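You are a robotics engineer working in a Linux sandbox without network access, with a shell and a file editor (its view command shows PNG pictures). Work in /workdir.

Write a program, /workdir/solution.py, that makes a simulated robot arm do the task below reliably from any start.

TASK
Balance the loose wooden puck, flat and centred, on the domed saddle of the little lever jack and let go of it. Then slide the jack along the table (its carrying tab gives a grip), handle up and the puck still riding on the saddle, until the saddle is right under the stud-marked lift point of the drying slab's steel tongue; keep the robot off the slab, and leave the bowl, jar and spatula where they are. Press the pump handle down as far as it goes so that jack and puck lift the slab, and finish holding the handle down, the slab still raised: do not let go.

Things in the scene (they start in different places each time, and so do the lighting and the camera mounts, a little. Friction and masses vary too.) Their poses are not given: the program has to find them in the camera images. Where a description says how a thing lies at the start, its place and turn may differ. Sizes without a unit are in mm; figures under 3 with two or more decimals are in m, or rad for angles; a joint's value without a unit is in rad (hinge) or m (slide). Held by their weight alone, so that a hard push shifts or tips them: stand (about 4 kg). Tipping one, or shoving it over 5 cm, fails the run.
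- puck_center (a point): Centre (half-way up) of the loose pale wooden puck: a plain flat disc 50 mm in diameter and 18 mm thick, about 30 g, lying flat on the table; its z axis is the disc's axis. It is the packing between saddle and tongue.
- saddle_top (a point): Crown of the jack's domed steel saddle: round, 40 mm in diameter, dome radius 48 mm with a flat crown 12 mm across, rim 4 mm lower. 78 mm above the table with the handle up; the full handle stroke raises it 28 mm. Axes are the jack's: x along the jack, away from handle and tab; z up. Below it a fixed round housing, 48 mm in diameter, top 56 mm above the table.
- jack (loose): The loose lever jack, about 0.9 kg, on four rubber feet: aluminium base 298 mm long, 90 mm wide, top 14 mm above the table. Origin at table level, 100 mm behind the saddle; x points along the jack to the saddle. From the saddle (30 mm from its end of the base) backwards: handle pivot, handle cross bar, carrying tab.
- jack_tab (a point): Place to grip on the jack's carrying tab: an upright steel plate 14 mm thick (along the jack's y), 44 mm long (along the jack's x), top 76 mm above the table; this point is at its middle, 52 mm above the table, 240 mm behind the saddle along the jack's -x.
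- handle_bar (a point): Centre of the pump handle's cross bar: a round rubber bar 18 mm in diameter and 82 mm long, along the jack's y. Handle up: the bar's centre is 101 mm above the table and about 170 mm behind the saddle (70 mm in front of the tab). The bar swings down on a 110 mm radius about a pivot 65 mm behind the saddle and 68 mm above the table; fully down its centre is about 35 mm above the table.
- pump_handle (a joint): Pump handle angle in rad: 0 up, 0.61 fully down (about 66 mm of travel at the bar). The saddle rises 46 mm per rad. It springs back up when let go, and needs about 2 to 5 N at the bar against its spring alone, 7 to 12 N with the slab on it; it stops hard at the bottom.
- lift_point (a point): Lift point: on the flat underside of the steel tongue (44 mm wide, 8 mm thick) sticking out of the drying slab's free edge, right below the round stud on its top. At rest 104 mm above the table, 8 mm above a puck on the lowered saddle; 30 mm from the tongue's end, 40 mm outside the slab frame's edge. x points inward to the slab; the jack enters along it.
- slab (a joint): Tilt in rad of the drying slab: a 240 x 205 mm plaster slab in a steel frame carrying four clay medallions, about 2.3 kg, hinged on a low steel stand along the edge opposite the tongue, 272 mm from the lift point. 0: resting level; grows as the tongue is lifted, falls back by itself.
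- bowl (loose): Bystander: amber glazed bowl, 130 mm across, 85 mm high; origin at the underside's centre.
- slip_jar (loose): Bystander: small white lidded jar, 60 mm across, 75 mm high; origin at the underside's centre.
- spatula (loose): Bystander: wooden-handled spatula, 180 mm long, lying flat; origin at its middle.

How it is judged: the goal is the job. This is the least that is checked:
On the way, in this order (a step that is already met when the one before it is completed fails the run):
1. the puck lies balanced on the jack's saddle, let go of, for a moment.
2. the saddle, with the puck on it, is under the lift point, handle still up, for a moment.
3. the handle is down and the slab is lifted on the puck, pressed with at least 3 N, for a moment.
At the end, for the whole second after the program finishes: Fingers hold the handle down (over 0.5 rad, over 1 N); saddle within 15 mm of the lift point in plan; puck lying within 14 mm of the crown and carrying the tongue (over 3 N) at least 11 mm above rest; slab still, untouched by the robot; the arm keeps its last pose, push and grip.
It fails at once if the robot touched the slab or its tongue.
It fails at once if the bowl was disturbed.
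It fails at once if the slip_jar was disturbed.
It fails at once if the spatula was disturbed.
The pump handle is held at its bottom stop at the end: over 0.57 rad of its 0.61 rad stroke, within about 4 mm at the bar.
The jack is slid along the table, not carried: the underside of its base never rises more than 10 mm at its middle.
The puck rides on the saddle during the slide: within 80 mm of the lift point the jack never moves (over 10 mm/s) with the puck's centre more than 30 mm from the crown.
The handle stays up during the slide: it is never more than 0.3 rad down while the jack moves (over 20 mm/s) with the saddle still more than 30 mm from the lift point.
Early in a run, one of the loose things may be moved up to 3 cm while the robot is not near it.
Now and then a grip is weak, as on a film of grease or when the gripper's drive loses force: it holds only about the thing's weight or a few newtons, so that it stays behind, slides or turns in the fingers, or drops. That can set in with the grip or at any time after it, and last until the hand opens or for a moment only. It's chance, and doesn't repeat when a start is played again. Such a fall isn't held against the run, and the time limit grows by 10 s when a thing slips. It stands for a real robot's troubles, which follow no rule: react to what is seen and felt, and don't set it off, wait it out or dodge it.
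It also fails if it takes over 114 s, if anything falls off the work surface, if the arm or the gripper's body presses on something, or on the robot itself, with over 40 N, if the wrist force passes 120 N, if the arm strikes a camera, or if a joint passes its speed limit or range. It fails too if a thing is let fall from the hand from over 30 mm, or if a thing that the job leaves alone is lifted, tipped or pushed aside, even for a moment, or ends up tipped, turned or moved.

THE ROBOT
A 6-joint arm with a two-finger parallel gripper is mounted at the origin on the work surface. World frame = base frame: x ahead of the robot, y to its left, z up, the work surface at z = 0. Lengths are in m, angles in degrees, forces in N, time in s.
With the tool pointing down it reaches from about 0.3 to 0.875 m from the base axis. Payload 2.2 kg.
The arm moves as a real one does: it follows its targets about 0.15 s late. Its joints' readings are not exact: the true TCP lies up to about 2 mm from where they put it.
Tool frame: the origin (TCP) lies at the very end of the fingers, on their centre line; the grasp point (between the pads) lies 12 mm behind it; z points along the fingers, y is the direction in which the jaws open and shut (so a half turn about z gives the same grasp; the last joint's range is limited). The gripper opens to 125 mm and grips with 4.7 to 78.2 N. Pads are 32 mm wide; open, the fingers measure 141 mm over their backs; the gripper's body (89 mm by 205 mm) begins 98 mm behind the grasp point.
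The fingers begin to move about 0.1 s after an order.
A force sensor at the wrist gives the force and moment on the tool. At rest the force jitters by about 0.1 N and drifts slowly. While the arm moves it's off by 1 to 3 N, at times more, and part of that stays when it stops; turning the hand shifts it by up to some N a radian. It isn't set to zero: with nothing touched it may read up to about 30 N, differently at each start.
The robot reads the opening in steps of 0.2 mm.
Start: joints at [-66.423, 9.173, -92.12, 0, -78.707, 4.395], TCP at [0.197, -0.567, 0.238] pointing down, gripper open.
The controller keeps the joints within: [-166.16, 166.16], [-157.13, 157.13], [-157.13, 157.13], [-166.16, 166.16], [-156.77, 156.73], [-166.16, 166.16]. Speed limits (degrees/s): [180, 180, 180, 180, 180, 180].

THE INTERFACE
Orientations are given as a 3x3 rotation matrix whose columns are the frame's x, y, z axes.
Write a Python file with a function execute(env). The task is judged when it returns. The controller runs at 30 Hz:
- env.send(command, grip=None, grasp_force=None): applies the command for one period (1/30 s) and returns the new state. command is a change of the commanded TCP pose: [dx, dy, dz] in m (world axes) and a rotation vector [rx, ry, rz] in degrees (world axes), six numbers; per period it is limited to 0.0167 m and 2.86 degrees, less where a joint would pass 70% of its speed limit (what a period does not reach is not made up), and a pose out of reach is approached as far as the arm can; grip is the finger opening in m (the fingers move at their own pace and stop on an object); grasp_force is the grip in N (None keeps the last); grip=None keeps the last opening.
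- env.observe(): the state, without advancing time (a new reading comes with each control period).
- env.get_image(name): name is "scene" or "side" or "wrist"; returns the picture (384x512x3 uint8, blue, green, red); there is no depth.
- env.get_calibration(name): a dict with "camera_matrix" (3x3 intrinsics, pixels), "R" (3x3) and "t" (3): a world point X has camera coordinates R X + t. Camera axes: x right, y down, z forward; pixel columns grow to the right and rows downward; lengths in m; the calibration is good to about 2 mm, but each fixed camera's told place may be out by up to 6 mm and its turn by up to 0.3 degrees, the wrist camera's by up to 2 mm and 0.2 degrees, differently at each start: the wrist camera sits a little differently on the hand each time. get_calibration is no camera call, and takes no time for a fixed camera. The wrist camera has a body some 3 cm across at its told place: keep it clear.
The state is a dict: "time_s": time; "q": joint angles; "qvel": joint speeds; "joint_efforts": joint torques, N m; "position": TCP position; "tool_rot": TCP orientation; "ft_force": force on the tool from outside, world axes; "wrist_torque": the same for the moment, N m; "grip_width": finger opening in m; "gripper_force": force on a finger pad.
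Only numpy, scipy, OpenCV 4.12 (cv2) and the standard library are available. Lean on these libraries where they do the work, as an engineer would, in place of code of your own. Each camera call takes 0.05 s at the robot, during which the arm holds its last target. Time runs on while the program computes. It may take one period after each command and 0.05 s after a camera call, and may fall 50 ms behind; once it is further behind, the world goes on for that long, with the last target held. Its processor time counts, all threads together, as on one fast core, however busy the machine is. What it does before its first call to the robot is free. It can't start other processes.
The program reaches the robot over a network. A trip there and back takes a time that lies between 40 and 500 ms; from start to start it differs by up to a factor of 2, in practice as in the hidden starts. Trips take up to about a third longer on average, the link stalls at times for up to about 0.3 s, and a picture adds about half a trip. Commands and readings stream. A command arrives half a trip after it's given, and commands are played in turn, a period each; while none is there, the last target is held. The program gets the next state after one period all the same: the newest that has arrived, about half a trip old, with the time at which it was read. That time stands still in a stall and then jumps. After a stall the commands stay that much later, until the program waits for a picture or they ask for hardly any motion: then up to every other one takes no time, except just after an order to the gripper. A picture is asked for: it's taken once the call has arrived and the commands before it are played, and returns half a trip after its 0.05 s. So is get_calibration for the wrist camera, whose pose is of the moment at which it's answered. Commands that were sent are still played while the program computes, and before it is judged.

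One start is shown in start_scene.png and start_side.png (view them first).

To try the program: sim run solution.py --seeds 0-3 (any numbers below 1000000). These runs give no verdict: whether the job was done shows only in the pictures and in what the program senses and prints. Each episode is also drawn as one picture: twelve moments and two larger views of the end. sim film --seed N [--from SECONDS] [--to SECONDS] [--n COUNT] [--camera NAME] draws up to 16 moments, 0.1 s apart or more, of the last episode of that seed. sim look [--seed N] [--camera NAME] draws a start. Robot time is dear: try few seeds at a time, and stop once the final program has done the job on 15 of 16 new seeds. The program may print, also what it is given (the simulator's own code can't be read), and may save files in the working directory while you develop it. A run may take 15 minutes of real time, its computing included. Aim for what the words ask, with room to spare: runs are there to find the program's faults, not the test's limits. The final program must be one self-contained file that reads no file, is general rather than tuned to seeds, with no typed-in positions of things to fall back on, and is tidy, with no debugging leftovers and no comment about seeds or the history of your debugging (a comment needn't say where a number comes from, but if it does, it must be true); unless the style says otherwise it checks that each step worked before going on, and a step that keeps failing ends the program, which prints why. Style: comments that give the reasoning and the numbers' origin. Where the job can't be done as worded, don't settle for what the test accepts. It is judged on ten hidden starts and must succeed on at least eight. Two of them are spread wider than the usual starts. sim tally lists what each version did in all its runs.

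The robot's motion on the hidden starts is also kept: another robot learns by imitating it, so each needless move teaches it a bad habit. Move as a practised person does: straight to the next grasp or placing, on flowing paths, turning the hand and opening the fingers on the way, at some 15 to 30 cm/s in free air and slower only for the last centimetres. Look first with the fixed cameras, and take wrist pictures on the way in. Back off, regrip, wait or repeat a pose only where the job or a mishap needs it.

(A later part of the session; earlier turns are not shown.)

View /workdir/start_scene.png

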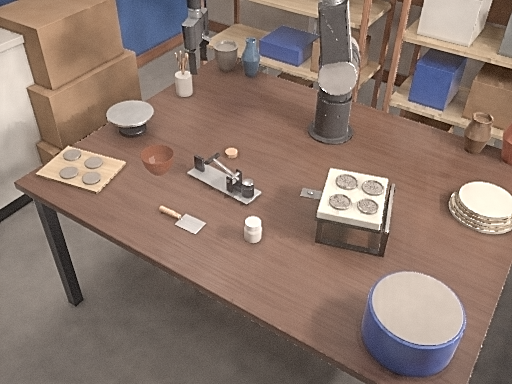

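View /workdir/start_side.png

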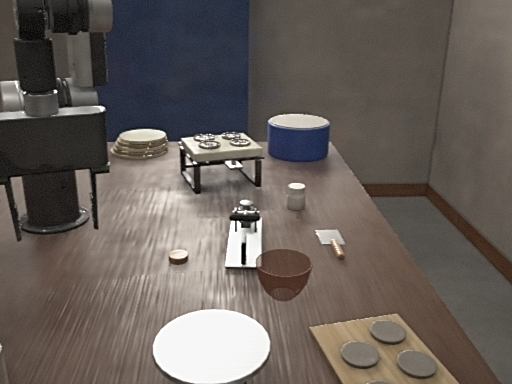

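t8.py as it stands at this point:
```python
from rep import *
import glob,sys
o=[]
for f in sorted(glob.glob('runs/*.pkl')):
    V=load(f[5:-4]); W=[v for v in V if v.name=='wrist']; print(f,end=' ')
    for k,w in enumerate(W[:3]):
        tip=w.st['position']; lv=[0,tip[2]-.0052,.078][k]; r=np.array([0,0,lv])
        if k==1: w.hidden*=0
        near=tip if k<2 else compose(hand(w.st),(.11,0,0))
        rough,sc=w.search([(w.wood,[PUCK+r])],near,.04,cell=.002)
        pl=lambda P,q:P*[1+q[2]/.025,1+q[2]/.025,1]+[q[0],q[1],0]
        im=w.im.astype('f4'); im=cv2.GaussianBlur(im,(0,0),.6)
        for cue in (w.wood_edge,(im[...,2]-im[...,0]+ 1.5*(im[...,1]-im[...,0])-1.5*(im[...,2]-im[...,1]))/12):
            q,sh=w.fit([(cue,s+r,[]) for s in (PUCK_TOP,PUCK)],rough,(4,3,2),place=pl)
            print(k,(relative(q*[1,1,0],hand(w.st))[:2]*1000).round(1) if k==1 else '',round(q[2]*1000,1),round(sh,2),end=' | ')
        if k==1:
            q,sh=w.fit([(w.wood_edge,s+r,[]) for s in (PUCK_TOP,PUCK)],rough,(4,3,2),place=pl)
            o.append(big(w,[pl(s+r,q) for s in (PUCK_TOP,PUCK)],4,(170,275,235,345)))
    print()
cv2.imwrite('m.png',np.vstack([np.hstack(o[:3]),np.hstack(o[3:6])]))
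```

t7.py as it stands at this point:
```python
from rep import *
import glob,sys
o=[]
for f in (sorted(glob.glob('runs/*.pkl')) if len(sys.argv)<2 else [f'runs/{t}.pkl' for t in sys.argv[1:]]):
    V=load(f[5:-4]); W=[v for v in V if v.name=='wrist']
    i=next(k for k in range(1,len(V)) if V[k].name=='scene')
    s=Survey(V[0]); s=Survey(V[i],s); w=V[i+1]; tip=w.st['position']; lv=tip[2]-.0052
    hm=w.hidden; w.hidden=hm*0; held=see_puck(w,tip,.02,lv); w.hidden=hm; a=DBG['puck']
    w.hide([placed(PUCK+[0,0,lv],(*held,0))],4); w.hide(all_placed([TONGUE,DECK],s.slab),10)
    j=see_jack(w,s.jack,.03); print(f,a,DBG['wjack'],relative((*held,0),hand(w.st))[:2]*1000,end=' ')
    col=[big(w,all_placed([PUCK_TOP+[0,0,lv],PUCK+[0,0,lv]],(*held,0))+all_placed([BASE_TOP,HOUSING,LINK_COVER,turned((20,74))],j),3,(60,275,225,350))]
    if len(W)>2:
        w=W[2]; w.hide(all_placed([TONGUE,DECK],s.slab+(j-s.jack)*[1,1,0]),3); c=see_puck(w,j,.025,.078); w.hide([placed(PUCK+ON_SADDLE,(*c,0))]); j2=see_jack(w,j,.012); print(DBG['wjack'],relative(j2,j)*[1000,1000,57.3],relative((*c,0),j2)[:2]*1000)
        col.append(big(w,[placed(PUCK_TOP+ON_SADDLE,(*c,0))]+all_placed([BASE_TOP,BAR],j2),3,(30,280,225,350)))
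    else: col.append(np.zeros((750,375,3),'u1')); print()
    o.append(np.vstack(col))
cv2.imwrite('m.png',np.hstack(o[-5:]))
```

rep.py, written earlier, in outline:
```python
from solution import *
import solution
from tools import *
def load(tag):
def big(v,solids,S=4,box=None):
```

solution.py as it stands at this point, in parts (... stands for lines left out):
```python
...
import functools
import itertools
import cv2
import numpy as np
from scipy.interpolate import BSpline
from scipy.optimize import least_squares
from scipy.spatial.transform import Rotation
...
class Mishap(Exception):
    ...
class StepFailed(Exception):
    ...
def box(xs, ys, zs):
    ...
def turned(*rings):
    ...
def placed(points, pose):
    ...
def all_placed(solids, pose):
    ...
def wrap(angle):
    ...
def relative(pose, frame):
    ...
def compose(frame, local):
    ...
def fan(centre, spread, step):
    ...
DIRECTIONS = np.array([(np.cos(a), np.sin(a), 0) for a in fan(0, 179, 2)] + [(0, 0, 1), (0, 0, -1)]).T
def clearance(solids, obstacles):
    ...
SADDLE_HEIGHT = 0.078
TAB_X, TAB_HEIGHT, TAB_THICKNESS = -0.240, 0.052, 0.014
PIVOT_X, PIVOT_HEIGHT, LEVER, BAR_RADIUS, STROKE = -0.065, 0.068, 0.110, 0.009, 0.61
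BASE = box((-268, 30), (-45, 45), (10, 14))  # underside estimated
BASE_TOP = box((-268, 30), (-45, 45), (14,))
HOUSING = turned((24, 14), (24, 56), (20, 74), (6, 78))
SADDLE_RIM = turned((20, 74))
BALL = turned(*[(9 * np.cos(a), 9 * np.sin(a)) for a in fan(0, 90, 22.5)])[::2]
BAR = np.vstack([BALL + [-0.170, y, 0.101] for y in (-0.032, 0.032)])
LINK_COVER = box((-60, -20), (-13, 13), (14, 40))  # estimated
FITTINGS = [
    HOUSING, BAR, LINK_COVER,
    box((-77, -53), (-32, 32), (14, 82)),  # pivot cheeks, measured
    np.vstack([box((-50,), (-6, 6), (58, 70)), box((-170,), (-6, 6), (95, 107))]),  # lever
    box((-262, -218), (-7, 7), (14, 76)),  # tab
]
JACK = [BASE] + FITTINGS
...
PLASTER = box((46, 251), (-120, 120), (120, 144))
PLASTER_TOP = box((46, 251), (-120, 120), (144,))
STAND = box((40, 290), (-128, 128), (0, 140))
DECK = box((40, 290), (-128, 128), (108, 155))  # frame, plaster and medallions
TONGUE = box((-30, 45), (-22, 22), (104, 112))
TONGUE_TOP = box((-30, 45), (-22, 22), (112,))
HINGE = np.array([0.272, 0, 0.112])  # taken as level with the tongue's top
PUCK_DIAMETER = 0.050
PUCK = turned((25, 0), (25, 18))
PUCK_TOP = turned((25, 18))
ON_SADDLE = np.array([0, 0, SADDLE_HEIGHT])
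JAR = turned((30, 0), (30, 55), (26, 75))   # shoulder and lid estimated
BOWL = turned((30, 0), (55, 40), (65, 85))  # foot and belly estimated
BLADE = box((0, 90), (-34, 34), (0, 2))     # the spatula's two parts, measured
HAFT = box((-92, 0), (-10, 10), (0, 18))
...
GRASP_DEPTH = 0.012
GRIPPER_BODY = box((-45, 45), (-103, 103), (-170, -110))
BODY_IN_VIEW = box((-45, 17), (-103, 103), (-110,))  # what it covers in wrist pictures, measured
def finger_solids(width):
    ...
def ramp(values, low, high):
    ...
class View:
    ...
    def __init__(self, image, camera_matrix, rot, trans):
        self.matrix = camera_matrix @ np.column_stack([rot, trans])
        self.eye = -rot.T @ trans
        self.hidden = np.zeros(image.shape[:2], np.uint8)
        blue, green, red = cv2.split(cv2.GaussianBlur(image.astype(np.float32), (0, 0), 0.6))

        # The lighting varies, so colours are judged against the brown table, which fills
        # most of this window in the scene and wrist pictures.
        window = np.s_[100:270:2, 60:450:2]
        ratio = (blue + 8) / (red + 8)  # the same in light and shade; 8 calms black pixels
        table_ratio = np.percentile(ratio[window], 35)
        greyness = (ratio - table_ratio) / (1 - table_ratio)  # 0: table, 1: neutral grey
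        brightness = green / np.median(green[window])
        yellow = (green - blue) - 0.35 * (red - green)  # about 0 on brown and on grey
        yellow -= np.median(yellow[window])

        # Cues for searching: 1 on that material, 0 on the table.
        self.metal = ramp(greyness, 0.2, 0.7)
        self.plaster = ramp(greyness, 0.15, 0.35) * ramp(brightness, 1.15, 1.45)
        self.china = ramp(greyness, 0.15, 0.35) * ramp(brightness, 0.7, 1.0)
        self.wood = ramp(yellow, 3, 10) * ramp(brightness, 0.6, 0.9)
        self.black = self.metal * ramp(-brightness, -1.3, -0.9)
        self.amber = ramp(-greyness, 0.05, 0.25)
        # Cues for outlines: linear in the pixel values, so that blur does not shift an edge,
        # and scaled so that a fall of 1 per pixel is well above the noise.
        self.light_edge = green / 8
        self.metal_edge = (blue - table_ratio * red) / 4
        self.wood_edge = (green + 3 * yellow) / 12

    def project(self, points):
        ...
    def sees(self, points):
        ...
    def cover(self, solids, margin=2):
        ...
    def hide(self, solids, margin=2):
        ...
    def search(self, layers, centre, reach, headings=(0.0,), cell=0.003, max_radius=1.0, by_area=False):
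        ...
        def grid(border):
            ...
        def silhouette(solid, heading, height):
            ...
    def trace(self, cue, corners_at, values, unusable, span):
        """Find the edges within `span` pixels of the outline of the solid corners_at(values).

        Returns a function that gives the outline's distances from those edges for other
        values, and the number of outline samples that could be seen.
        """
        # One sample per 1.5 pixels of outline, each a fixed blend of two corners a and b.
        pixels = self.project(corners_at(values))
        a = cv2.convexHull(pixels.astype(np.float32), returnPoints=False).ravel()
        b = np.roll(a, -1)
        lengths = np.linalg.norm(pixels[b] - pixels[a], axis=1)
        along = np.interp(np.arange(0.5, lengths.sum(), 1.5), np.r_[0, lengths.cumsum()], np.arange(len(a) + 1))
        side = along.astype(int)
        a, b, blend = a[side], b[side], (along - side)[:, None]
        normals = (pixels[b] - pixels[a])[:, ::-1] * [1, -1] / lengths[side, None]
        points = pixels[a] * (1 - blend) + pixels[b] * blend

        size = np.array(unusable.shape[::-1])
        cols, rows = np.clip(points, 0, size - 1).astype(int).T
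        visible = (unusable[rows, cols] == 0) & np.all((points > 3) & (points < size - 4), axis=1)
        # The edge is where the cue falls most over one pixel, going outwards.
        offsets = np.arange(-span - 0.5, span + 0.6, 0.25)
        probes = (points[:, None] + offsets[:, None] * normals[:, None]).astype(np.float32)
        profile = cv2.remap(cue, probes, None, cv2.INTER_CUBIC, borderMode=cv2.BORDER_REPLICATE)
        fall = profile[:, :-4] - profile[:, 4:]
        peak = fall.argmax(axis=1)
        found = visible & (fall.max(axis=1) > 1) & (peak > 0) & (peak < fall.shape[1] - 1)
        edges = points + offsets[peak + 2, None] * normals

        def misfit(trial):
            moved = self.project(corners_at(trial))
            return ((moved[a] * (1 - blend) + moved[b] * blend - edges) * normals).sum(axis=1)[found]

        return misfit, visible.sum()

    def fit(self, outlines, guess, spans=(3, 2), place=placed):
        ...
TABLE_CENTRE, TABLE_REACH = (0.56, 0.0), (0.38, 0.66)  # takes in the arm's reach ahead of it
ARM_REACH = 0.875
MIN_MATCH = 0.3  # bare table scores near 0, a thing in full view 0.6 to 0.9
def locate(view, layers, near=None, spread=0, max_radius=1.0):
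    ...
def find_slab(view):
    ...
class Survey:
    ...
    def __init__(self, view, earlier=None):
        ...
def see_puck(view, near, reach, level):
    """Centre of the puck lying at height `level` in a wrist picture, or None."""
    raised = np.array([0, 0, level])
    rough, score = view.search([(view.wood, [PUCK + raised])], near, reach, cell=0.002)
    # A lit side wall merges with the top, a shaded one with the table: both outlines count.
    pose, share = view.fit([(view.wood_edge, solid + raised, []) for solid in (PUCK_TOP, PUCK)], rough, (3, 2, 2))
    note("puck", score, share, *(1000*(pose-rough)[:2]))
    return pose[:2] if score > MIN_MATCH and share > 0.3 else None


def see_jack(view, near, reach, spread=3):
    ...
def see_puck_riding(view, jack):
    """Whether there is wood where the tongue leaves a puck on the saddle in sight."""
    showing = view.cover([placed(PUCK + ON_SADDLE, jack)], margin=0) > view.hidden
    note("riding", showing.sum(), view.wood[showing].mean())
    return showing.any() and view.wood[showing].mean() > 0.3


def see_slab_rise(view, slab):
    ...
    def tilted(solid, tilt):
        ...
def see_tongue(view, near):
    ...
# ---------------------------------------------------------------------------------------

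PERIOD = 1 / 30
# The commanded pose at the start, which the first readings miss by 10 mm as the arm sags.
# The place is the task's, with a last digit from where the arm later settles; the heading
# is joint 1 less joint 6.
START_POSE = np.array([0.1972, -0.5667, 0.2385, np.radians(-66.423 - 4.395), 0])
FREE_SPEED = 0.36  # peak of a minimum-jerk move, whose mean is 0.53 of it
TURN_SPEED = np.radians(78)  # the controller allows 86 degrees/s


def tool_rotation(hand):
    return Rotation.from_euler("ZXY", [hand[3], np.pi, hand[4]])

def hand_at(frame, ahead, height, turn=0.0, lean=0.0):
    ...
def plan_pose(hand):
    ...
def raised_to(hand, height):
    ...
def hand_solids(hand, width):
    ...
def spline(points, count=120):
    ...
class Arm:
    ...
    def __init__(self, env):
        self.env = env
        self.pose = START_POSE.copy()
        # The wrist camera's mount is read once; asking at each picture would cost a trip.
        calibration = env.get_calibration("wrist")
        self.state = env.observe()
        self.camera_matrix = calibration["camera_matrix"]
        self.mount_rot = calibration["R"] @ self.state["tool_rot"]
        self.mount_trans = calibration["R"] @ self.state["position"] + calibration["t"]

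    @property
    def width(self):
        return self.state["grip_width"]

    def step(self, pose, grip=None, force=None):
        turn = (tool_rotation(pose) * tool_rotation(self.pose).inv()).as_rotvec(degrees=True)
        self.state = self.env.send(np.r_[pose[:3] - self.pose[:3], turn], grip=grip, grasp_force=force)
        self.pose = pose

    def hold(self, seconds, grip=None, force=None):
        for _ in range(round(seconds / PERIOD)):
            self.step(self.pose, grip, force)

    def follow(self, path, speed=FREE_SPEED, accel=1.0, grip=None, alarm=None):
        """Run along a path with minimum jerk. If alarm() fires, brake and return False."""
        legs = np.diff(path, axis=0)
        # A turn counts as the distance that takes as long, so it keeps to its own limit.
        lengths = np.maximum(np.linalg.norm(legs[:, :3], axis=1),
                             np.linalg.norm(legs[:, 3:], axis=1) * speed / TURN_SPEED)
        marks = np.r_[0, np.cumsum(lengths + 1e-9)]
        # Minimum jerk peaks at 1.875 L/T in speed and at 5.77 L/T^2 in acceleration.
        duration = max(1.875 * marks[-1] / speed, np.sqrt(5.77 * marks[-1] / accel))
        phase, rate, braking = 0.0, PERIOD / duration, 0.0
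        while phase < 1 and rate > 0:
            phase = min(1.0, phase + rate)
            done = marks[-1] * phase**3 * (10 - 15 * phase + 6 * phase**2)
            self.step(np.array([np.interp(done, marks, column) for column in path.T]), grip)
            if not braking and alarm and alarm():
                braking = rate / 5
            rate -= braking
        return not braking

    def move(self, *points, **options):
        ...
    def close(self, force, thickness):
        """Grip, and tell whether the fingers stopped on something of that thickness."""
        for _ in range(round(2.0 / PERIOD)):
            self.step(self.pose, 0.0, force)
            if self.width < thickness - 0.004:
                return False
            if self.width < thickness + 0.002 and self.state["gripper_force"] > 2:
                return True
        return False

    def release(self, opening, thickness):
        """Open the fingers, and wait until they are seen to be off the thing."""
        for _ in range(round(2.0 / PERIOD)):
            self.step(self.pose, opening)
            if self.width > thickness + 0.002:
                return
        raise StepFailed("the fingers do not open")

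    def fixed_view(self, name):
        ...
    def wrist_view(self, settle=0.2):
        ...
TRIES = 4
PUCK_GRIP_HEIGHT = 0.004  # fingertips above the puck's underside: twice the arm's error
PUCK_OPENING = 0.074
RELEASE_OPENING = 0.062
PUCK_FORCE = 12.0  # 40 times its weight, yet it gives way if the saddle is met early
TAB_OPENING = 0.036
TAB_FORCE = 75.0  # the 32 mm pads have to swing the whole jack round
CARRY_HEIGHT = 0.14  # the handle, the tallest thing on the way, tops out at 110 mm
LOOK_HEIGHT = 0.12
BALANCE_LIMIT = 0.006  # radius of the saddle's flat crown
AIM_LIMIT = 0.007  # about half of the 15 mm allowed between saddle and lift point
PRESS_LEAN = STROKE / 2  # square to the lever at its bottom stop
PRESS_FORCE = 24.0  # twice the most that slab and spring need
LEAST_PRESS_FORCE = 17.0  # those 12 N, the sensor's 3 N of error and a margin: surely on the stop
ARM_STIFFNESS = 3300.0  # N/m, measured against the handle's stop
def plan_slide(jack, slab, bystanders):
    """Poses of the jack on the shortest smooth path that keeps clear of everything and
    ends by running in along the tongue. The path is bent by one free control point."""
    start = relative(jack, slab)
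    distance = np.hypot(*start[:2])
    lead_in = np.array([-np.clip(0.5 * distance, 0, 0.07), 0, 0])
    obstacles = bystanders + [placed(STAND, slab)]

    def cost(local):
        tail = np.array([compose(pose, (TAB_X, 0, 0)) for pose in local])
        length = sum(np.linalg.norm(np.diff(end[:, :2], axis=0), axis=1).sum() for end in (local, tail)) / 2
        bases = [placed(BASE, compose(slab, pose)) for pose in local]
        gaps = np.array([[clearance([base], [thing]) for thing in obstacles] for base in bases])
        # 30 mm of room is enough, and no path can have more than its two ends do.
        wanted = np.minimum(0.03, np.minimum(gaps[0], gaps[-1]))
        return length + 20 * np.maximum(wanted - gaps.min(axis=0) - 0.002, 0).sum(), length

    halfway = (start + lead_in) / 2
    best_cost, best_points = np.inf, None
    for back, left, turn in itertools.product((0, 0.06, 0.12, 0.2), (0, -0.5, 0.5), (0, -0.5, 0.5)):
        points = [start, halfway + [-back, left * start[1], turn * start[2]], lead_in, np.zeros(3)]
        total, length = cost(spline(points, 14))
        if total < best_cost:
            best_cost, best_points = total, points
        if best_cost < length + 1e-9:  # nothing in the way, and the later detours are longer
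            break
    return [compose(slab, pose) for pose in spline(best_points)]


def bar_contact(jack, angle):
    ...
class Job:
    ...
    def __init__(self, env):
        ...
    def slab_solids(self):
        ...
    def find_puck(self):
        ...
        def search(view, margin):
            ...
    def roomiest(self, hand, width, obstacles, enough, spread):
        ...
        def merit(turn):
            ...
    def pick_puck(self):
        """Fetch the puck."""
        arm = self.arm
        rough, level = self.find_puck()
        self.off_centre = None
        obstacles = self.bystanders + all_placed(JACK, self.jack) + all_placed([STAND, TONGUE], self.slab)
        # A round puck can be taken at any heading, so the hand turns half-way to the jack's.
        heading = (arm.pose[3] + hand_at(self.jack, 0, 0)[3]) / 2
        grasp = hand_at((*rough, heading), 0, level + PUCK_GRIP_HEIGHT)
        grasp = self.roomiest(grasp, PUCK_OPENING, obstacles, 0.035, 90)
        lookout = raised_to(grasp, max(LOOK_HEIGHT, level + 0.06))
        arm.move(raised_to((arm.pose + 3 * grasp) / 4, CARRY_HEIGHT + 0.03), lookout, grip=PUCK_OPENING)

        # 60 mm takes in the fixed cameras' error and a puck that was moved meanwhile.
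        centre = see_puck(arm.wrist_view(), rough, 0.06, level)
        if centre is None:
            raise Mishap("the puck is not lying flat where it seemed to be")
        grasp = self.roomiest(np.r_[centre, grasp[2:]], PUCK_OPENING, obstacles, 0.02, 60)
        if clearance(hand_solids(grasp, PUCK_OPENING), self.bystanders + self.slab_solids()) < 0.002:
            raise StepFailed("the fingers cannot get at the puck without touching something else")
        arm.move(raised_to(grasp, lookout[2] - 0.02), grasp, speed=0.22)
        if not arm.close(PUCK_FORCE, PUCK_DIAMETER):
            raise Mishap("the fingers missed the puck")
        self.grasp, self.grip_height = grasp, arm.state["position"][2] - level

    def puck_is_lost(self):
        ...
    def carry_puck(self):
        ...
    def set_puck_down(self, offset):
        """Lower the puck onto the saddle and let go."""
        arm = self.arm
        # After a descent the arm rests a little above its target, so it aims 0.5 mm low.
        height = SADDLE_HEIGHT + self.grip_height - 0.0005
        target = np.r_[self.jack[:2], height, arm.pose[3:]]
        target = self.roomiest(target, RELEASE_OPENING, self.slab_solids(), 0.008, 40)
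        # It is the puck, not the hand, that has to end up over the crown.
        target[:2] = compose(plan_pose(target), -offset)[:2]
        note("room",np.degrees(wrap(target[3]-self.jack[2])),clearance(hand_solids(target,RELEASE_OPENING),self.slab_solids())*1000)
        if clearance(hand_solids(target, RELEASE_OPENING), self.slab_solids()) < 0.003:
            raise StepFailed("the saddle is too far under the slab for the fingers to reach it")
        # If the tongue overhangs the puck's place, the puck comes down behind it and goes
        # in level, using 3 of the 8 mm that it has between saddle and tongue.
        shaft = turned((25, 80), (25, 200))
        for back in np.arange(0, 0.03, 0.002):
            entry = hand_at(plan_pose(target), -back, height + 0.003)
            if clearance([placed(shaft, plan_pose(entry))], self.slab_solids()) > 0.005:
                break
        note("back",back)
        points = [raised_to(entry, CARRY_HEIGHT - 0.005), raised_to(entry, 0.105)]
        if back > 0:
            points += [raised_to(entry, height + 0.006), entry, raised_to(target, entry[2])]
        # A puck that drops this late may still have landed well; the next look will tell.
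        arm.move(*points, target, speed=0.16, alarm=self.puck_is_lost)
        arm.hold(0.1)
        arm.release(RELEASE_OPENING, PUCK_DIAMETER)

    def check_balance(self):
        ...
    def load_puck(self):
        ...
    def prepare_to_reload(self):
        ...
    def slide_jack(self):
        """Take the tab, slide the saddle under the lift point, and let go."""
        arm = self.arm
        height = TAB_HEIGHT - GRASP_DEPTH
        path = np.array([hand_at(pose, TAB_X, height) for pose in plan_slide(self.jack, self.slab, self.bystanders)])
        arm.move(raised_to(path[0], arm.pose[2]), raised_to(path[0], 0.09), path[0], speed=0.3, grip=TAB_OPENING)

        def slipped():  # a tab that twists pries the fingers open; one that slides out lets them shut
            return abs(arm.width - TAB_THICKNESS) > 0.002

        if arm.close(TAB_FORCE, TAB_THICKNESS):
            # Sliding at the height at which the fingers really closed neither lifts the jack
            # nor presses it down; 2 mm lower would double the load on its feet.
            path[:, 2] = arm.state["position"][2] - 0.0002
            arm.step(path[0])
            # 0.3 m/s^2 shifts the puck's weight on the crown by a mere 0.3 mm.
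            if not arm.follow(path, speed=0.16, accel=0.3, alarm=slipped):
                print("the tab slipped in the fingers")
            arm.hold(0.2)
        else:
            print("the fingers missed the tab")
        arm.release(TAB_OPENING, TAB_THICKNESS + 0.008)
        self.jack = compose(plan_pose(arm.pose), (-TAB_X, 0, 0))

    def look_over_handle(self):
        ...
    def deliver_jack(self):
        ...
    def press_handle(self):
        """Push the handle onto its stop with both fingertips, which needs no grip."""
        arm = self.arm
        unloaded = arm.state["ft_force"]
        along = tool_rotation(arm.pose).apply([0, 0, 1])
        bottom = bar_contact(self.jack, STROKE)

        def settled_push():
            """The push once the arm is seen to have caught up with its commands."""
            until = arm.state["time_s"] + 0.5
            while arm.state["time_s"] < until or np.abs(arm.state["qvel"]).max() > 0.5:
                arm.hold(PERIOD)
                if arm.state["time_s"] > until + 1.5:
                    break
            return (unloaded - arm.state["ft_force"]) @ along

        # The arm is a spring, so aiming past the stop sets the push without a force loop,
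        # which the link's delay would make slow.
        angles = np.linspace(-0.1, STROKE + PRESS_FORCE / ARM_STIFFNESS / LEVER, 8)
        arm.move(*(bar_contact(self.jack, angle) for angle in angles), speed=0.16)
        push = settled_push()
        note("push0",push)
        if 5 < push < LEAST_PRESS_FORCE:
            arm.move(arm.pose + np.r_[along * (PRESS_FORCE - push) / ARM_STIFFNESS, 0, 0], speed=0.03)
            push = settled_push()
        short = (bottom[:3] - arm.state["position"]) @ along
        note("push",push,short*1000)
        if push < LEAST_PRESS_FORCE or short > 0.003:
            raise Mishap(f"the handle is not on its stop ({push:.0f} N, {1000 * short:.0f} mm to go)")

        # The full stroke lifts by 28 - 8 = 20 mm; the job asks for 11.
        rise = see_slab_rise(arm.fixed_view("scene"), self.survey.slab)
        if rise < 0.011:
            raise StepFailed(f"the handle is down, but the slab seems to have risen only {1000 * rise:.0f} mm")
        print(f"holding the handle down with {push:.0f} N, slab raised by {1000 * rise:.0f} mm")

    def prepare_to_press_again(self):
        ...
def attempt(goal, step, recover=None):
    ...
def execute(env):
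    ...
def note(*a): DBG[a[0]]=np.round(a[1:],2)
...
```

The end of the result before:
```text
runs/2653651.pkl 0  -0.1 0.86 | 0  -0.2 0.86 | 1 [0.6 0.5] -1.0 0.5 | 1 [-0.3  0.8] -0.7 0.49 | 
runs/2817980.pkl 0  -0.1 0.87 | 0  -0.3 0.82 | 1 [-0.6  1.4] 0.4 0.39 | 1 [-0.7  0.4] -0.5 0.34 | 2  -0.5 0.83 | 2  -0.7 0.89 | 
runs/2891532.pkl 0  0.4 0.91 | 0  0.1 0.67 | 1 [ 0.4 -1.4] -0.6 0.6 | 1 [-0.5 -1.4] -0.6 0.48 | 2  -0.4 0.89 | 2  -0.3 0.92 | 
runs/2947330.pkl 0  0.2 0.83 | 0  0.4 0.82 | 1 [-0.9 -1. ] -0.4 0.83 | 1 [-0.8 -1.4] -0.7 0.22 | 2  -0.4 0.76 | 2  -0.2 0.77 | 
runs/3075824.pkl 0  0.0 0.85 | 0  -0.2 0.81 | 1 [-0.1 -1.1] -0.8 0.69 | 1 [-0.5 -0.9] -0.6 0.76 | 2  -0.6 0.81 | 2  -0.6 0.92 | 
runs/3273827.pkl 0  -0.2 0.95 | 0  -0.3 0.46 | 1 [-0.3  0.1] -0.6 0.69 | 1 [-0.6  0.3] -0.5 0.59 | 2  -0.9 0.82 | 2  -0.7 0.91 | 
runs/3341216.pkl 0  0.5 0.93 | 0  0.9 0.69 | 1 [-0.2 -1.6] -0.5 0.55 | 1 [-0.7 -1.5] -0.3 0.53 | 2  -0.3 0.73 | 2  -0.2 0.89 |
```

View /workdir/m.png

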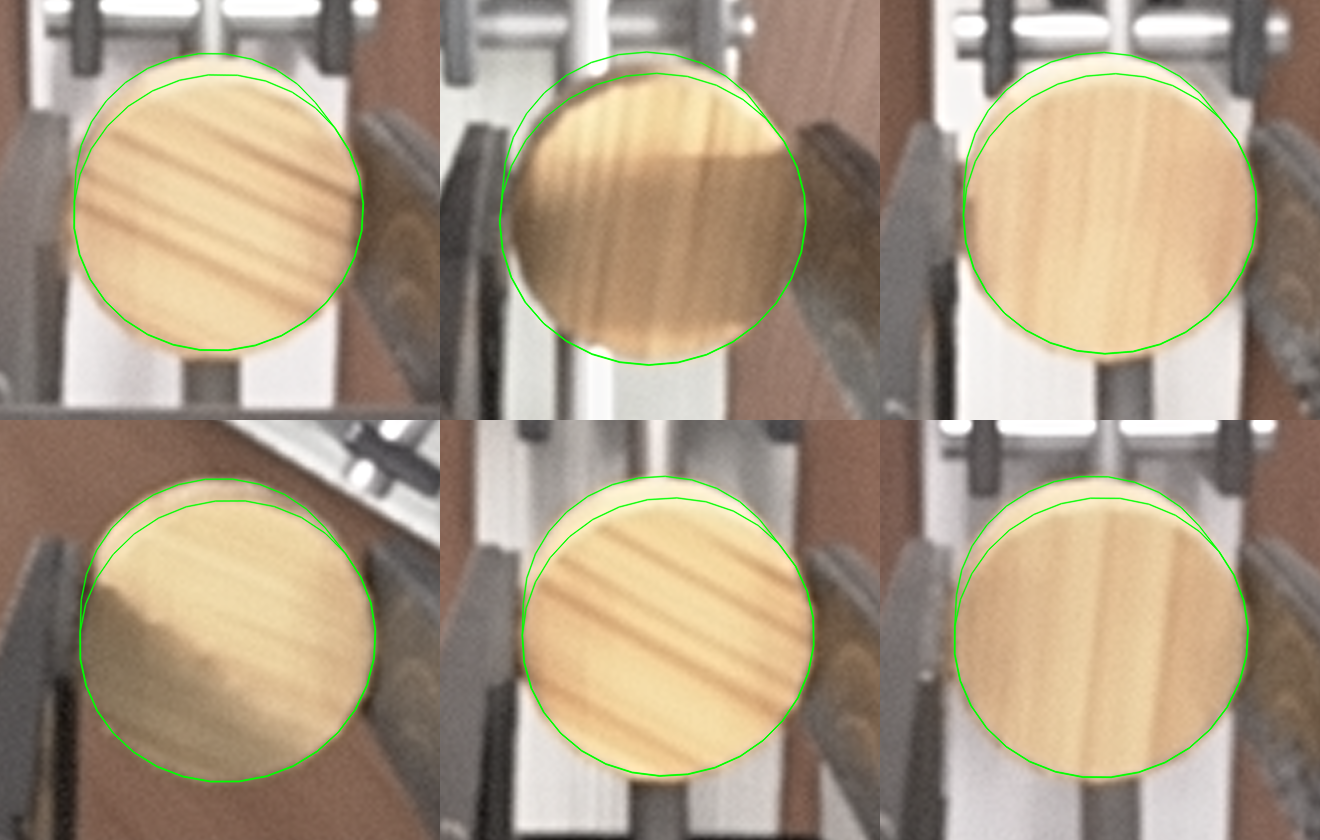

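```bash
cd /workdir; python3 - <<'E'
s=open('solution.py').read()
s=s.replace("        self.wood_edge = (green + 3 * yellow) / 12\n","        self.colour_edge = cv2.merge([blue, green, red]) / 12\n")
s=s.replace('''        peak = fall.argmax(axis=1)
''','''        if fall.ndim == 3:  # with a colour cue, any change counts
            fall = np.linalg.norm(fall, axis=2)
        peak = fall.argmax(axis=1)
''').replace("view.wood_edge","view.colour_edge")
open('solution.py','w').write(s)
E
sed -i 's/for cue in (w.wood_edge,.*/for cue in (w.colour_edge,):/; s/w.wood_edge/w.colour_edge/' t8.py; python3 t8.py; python3 t7.py
```

View /workdir/m.png

```text
runs/2653651.pkl 0  -0.1 0.87 | 1 [-0.6  0.9] -0.6 0.71 | 
runs/2817980.pkl 0  -0.0 0.87 | 1 [-0.9  0.4] -0.5 0.73 | 2  -0.9 0.6 | 
runs/2891532.pkl 0  0.5 0.93 | 1 [-0.4 -1.2] -0.2 0.7 | 2  -0.2 0.77 | 
runs/2947330.pkl 0  0.2 0.85 | 1 [-0.9 -1. ] -0.4 0.79 | 2  -0.1 0.7 | 
runs/3075824.pkl 0  0.1 0.85 | 1 [-0.5 -0.9] -0.6 0.69 | 2  -0.4 0.69 | 
runs/3273827.pkl 0  -0.2 0.93 | 1 [-1.   0.3] -0.3 0.7 | 2  -0.2 0.64 | 
runs/3341216.pkl 0  0.5 0.93 | 1 [-0.7 -1.4] -0.1 0.78 | 2  -0.1 0.67 | 
runs/2653651.pkl [ 0.88  0.62  1.17 -0.42] [ 2.03  0.73 -0.18 -0.19] [-0.4891  0.7899] 
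runs/2817980.pkl [ 0.89  0.67 -0.22  1.23] [ 1.88  0.83  1.34 -0.39] [-0.7058  0.371 ] [3.09 0.96 0.36 2.15] [-0.9064 -0.1871  0.0137] [ 0.2297 -0.0034]
runs/2891532.pkl [ 0.92  0.68 -0.9  -0.33] [1.95 0.79 0.73 0.51] [-0.3399 -1.0965] [ 3.15  0.9  -0.04  1.33] [-1.6706  0.0691 -0.086 ] [0.4636 0.6583]
runs/2947330.pkl [0.92 0.73 0.17 0.78] [ 4.72  0.87 -0.79  0.11] [-0.8306 -0.9119] [ 3.2   0.97 -1.34  3.02] [-0.547  -1.5666 -0.1135] [-2.8392  1.9678]
runs/3075824.pkl [ 0.88  0.62 -1.28 -0.67] [2.17 0.78 0.05 1.36] [-0.543  -0.8162] [ 3.12  0.94 -0.25  1.99] [-1.0377  0.0885 -0.2288] [-0.9287 -0.5264]
runs/3273827.pkl [ 0.86  0.66 -0.41 -0.92] [ 2.01  0.77 -0.06  0.53] [-0.95    0.3285] [ 3.12  0.94 -0.24  1.69] [-1.3268  0.1256 -0.1475] [-2.1226 -1.6836]
runs/3341216.pkl [ 0.9   0.77 -0.76  1.06] [1.79 0.89 0.03 0.1 ] [-0.68   -1.3997] [ 3.16  0.93 -0.13  1.39] [-1.6019 -0.1777 -0.0387] [-1.6997 -2.1322]
```

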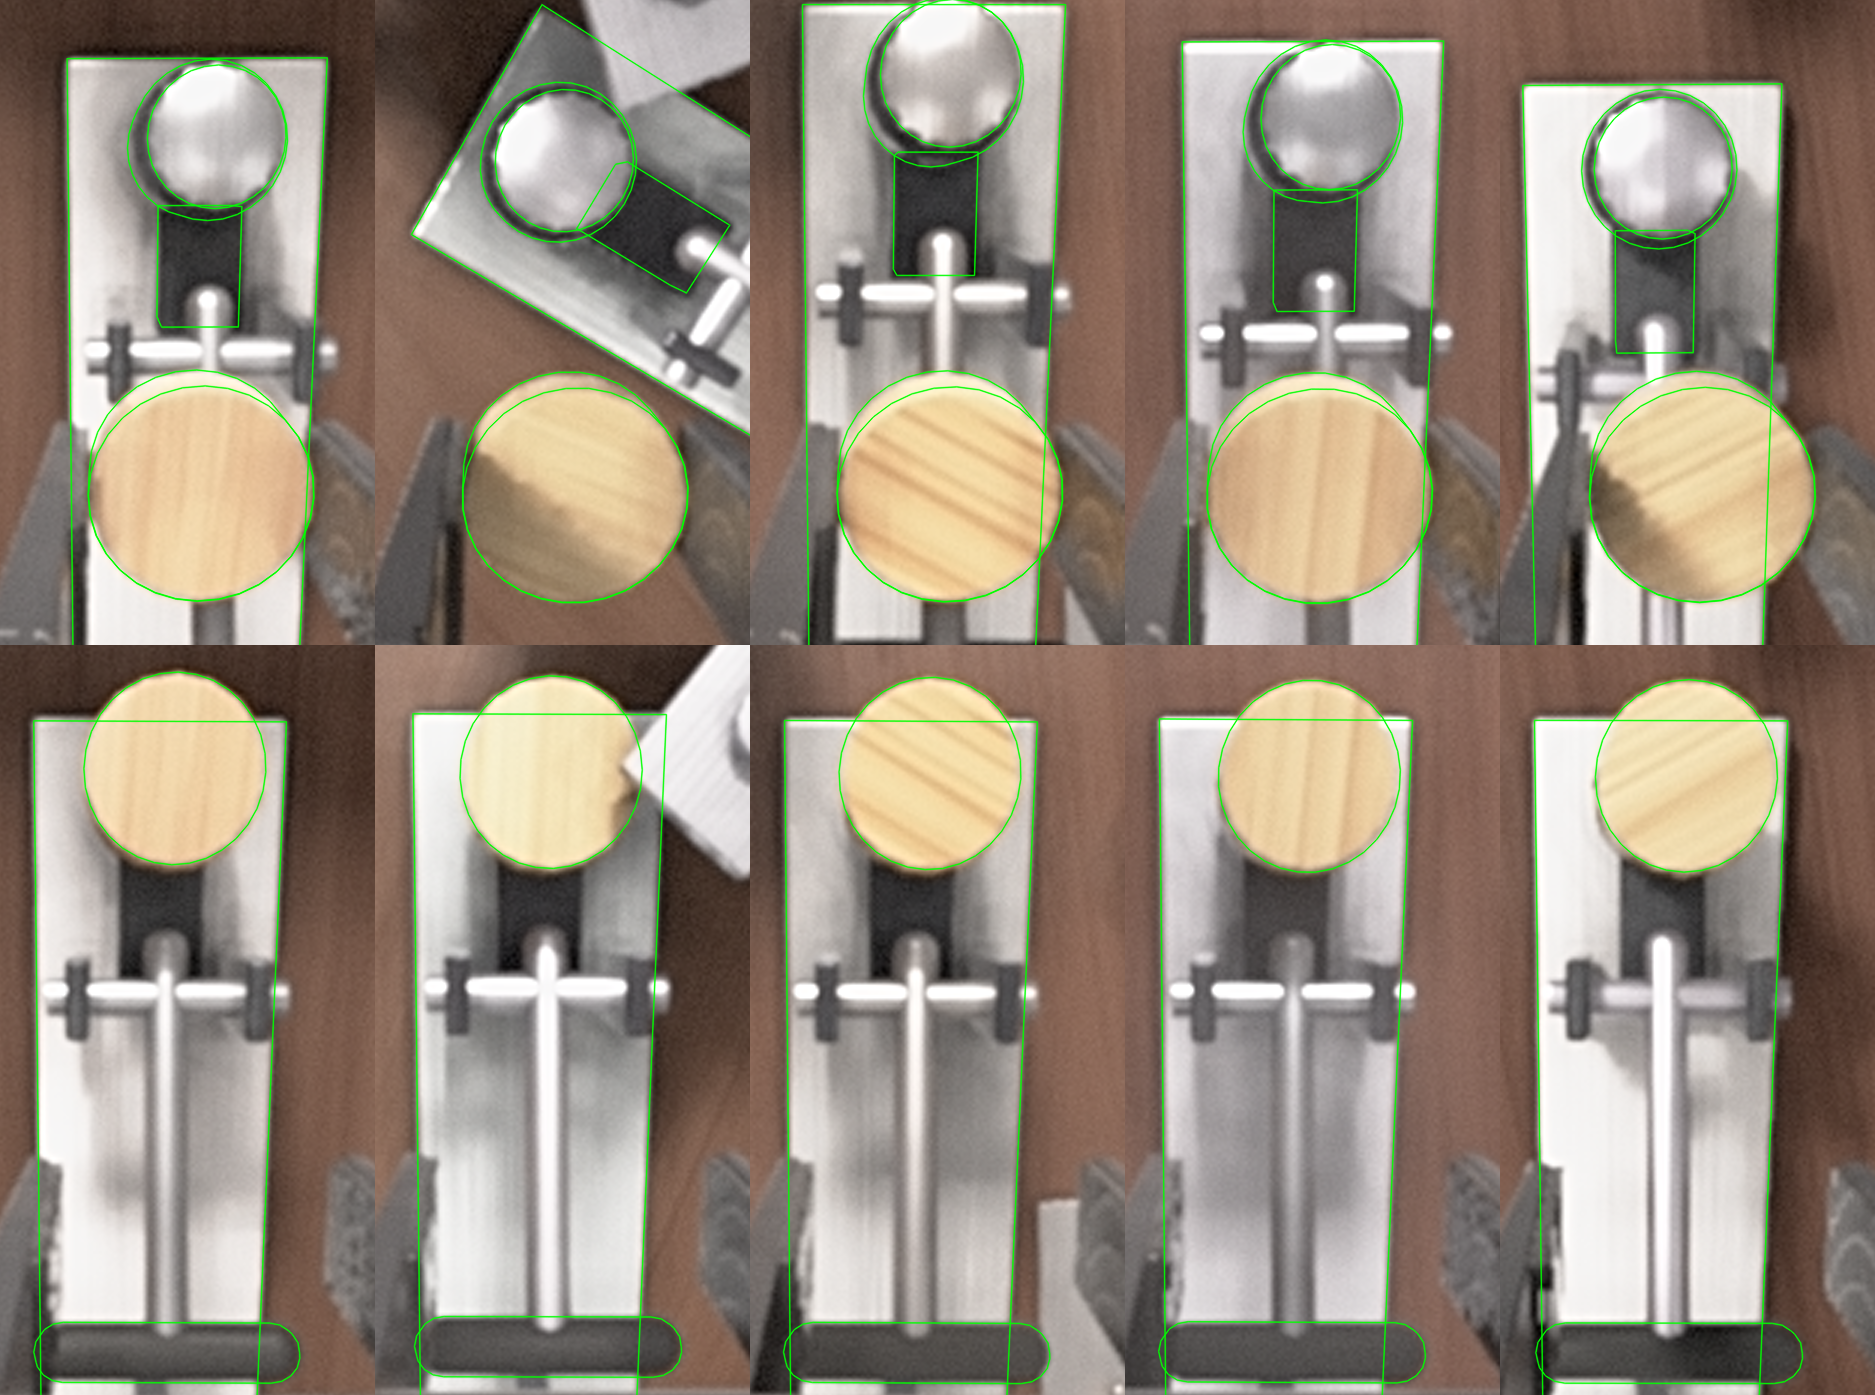

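```bash
cd /workdir; python3 - <<'E'
s=open('solution.py').read()
a=s.index("    def follow("); b=s.index("    def move(")
s=s[:a]+'''    def follow(self, path, speed=FREE_SPEED, accel=0.9, grip=None, alarm=None):
        """Run along a path, easing in and out. If alarm() fires, brake and return False."""
        legs = np.diff(path, axis=0)
        # A turn counts as the distance that takes as long, so it keeps to its own limit.
        lengths = np.maximum(np.linalg.norm(legs[:, :3], axis=1),
                             np.linalg.norm(legs[:, 3:], axis=1) * speed / TURN_SPEED)
        marks = np.r_[0, np.cumsum(lengths + 1e-7)]
        # The speed rises and falls as 3u^2 - 2u^3, whose steepest slope is 1.5.
        speed = min(speed, np.sqrt(marks[-1] * accel / 1.5))
        easing = 1.5 * speed / accel
        times = np.linspace(0, marks[-1] / speed + easing, 200)
        u = np.minimum(np.minimum(times, times[::-1]) / easing, 1)
        covered = np.cumsum(3 * u**2 - 2 * u**3)
        covered *= marks[-1] / covered[-1]

        clock, braking = 0.0, False
        slowdown = [0.8, 0.6, 0.4, 0.2]  # share of the pace in the periods after an alarm
        while clock < times[-1] and slowdown:
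            clock += PERIOD * (slowdown.pop(0) if braking else 1)
            done = np.interp(clock, times, covered)
            self.step(np.array([np.interp(done, marks, column) for column in path.T]), grip)
            braking = braking or bool(alarm and alarm())
        return not braking

'''+s[b:]
s=s.replace("FREE_SPEED = 0.36  # peak of a minimum-jerk move, whose mean is 0.53 of it","FREE_SPEED = 0.30")
s=s.replace('''    def step(self, pose, grip=None, force=None):''','''    def step(self, pose, grip=None):''').replace("grip=grip, grasp_force=force)","grip=grip, grasp_force=self.grip_force)")
s=s.replace('''    def hold(self, seconds, grip=None, force=None):''','''    def hold(self, seconds, grip=None):''').replace("self.step(self.pose, grip, force)","self.step(self.pose, grip)")
s=s.replace('''        for _ in range(round(2.0 / PERIOD)):
            self.step(self.pose, 0.0, force)''','''        self.grip_force = force
        for _ in range(round(2.0 / PERIOD)):
            self.step(self.pose, 0.0)''')
s=s.replace('''        self.pose = START_POSE.copy()
''','''        self.pose = START_POSE.copy()
        self.grip_force = None
''')
s=s.replace('''        def slipped():  # a tab that twists pries the fingers open; one that slides out lets them shut
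            return abs(arm.width - TAB_THICKNESS) > 0.002

        if arm.close(TAB_FORCE, TAB_THICKNESS):
''','''        firmest = 0.0

        def slipping():
            """A tab that twists pries the fingers apart, one that slides out lets them shut,
            and a failing drive shows in the pad force."""
            nonlocal firmest
            felt = arm.state["gripper_force"]
            firmest = max(firmest, felt)
            weak = felt < 0.7 * firmest or (arm.state["time_s"] > closed_at + 0.2 and felt < 0.7 * TAB_FORCE)
            if weak or abs(arm.width - TAB_THICKNESS) > 0.002:
                # Back at full force the pads would snap the jack straight and throw the puck
                # off, so the grip is eased while the arm brakes.
                arm.grip_force = EASED_FORCE
                return True
            return False

        if arm.close(TAB_FORCE, TAB_THICKNESS):
            closed_at = arm.state["time_s"]
''')
s=s.replace('''            if not arm.follow(path, speed=0.16, accel=0.3, alarm=slipped):
                print("the tab slipped in the fingers")''','''            if not arm.follow(path, speed=SLIDE_SPEED, accel=0.3, alarm=slipping):
                print("the grip on the tab gave way")''')
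s=s.replace('''CARRY_HEIGHT =''','''EASED_FORCE = 15.0
# If the pads slip and catch again, the jack is jerked to the hand's speed. The puck then
# slides by v^2 / (2 mu g): 1.4 mm at this speed, for a guessed friction of 0.3.
SLIDE_SPEED = 0.09
CARRY_HEIGHT =''',1)
s=s.replace("speed=0.22)","speed=0.18)").replace("target, speed=0.16, alarm","target, speed=0.14, alarm").replace("speed=0.3, grip=TAB","speed=0.25, grip=TAB").replace("for angle in angles), speed=0.16)","for angle in angles), speed=0.12, accel=0.4)")
s=s.replace("        self.wood = ramp(yellow, 3, 10) * ramp(brightness, 0.6, 0.9)","        self.yellow = ramp(yellow, 3, 10)\n        self.wood = self.yellow * ramp(brightness, 0.6, 0.9)")
s=s.replace('''    note("riding", showing.sum(), view.wood[showing].mean())
    return showing.any() and view.wood[showing].mean() > 0.3''','''    note("riding", showing.sum(), view.yellow[showing].mean())
    # It lies in the tongue's shade, so only its hue counts; the bare saddle gives 0.
    return showing.any() and view.yellow[showing].mean() > 0.2''')
s=s.replace("    return [compose(slab, pose) for pose in spline(best_points)]","    note('plan',best_cost,*(best_points[1]-halfway))\n    return [compose(slab, pose) for pose in spline(best_points)]")
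open('solution.py','w').write(s)
E
OMP_NUM_THREADS=1 python3 t1.py >/dev/null; cat > t9.py <<'E'
from rep import *
import time
res,out=pickle.load(open('res.pkl','rb')); R=[]
def pic(j,slab,by,path,puck,name):
    im=np.full((400,600,3),255,'u1'); T=lambda P:cv2.convexHull(np.c_[(P[:,1]+.6)*560,(P[:,0]-.28)*560].astype('i4'))
    for p in path[::12]+[path[-1]]: cv2.polylines(im,[T(placed(BASE,p))],True,(200,160,100))
    cv2.polylines(im,[np.array([((p[1]+.6)*560,(p[0]-.28)*560) for p in path],'i4')],False,(0,0,255))
    for s in by+all_placed([STAND,TONGUE],slab)+[placed(BASE,j),placed(PUCK,puck)]: cv2.polylines(im,[T(s)],True,(0,0,0))
    cv2.putText(im,name,(5,20),0,.6,0); return im
for f,g,_,_,j,slab,jar,puck,sp,bowl in res:
    by=[placed(JAR,jar),placed(BLADE,sp),placed(HAFT,sp),placed(BOWL,bowl)]
    t=time.process_time(); path=plan_slide(j,slab,by); t=time.process_time()-t
    gap=np.array([clearance([placed(BASE,p)],by) for p in path[::3]]); gs=min(clearance([placed(BASE,p)],[placed(STAND,slab)]) for p in path[::3])
    job=Job.__new__(Job); job.slab=slab
    tg=job.roomiest(hand_at(j,0,.083),RELEASE_OPENING,job.slab_solids(),.02,60); room=clearance(hand_solids(tg,RELEASE_OPENING),job.slab_solids())
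    ob=by+all_placed(JACK,j); gr=job.roomiest(hand_at((*puck[:2],(START_POSE[3]+j[2])/2),0,.004),PUCK_OPENING,ob,.035,90)
    q6=max(np.degrees(h[3]-np.arctan2(h[1],h[0]))-4 for h in [hand_at(p,TAB_X,0) for p in path]+[tg])
    R.append((f,t,gap[0]*1e3,gap.min()*1e3,gs*1e3,room*1e3,clearance(hand_solids(gr,PUCK_OPENING),ob)*1e3,q6,np.degrees(gr[3]),np.abs(DBG['plan'][1:]).sum(),pic(j,slab,by,path,puck,f)))
show=[]
for k,n,sg in ((1,'time',-1),(3,'gap',1),(4,'stand',1),(5,'room',1),(6,'grasp',1),(7,'q6',-1),(8,'yaw',1),(8,'yaw',-1)):
    o=sorted(R,key=lambda r:sg*r[k])[:6]; print(n,[(r[0],round(float(r[k]),2)) for r in o])
    if k in(1,3,4): show+=[r[-1] for r in o[:4]]
print([(r[0],round(r[2]),round(r[3])) for r in R if r[3]<min(30,r[2])-3]); print(sum(r[9]>0 for r in R))
cv2.imwrite('m.png',np.vstack([np.hstack(show[i:i+3]) for i in range(0,12,3)]))
E
OMP_NUM_THREADS=1 python3 t9.py
```

View /workdir/m.png

```text
time [('248', 0.23), ('134', 0.19), ('190', 0.14), ('186', 0.12), ('257', 0.1), ('178', 0.04)]
gap [('134', -14.0), ('257', 0.95), ('109', 5.44), ('240', 6.06), ('139', 7.65), ('163', 8.0)]
stand [('190', -0.42), ('153', 9.43), ('194', 9.5), ('105', 10.34), ('225', 10.36), ('216', 10.53)]
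room [('214', 8.13), ('254', 8.14), ('173', 17.08), ('127', 19.13), ('2882243', 19.14), ('149', 19.66)]
grasp [('139', 16.22), ('217', 20.52), ('123', 21.37), ('181', 25.69), ('2738727', 26.4), ('198', 27.24)]
q6 [('255', 148.47), ('154', 129.44), ('227', 128.59), ('135', 127.51), ('208', 126.73), ('118', 125.93)]
yaw [('173', -64.88), ('3058762', -58.1), ('239', -49.13), ('176', -46.5), ('243', -46.26), ('203', -46.16)]
yaw [('158', 93.89), ('221', 68.25), ('225', 67.88), ('206', 50.65), ('164', 49.68), ('188', 43.56)]
[('119', 30, 24), ('134', 141, -14), ('163', 33, 8), ('186', 98, 25), ('248', 38, 18), ('257', 145, 1)]
9
```

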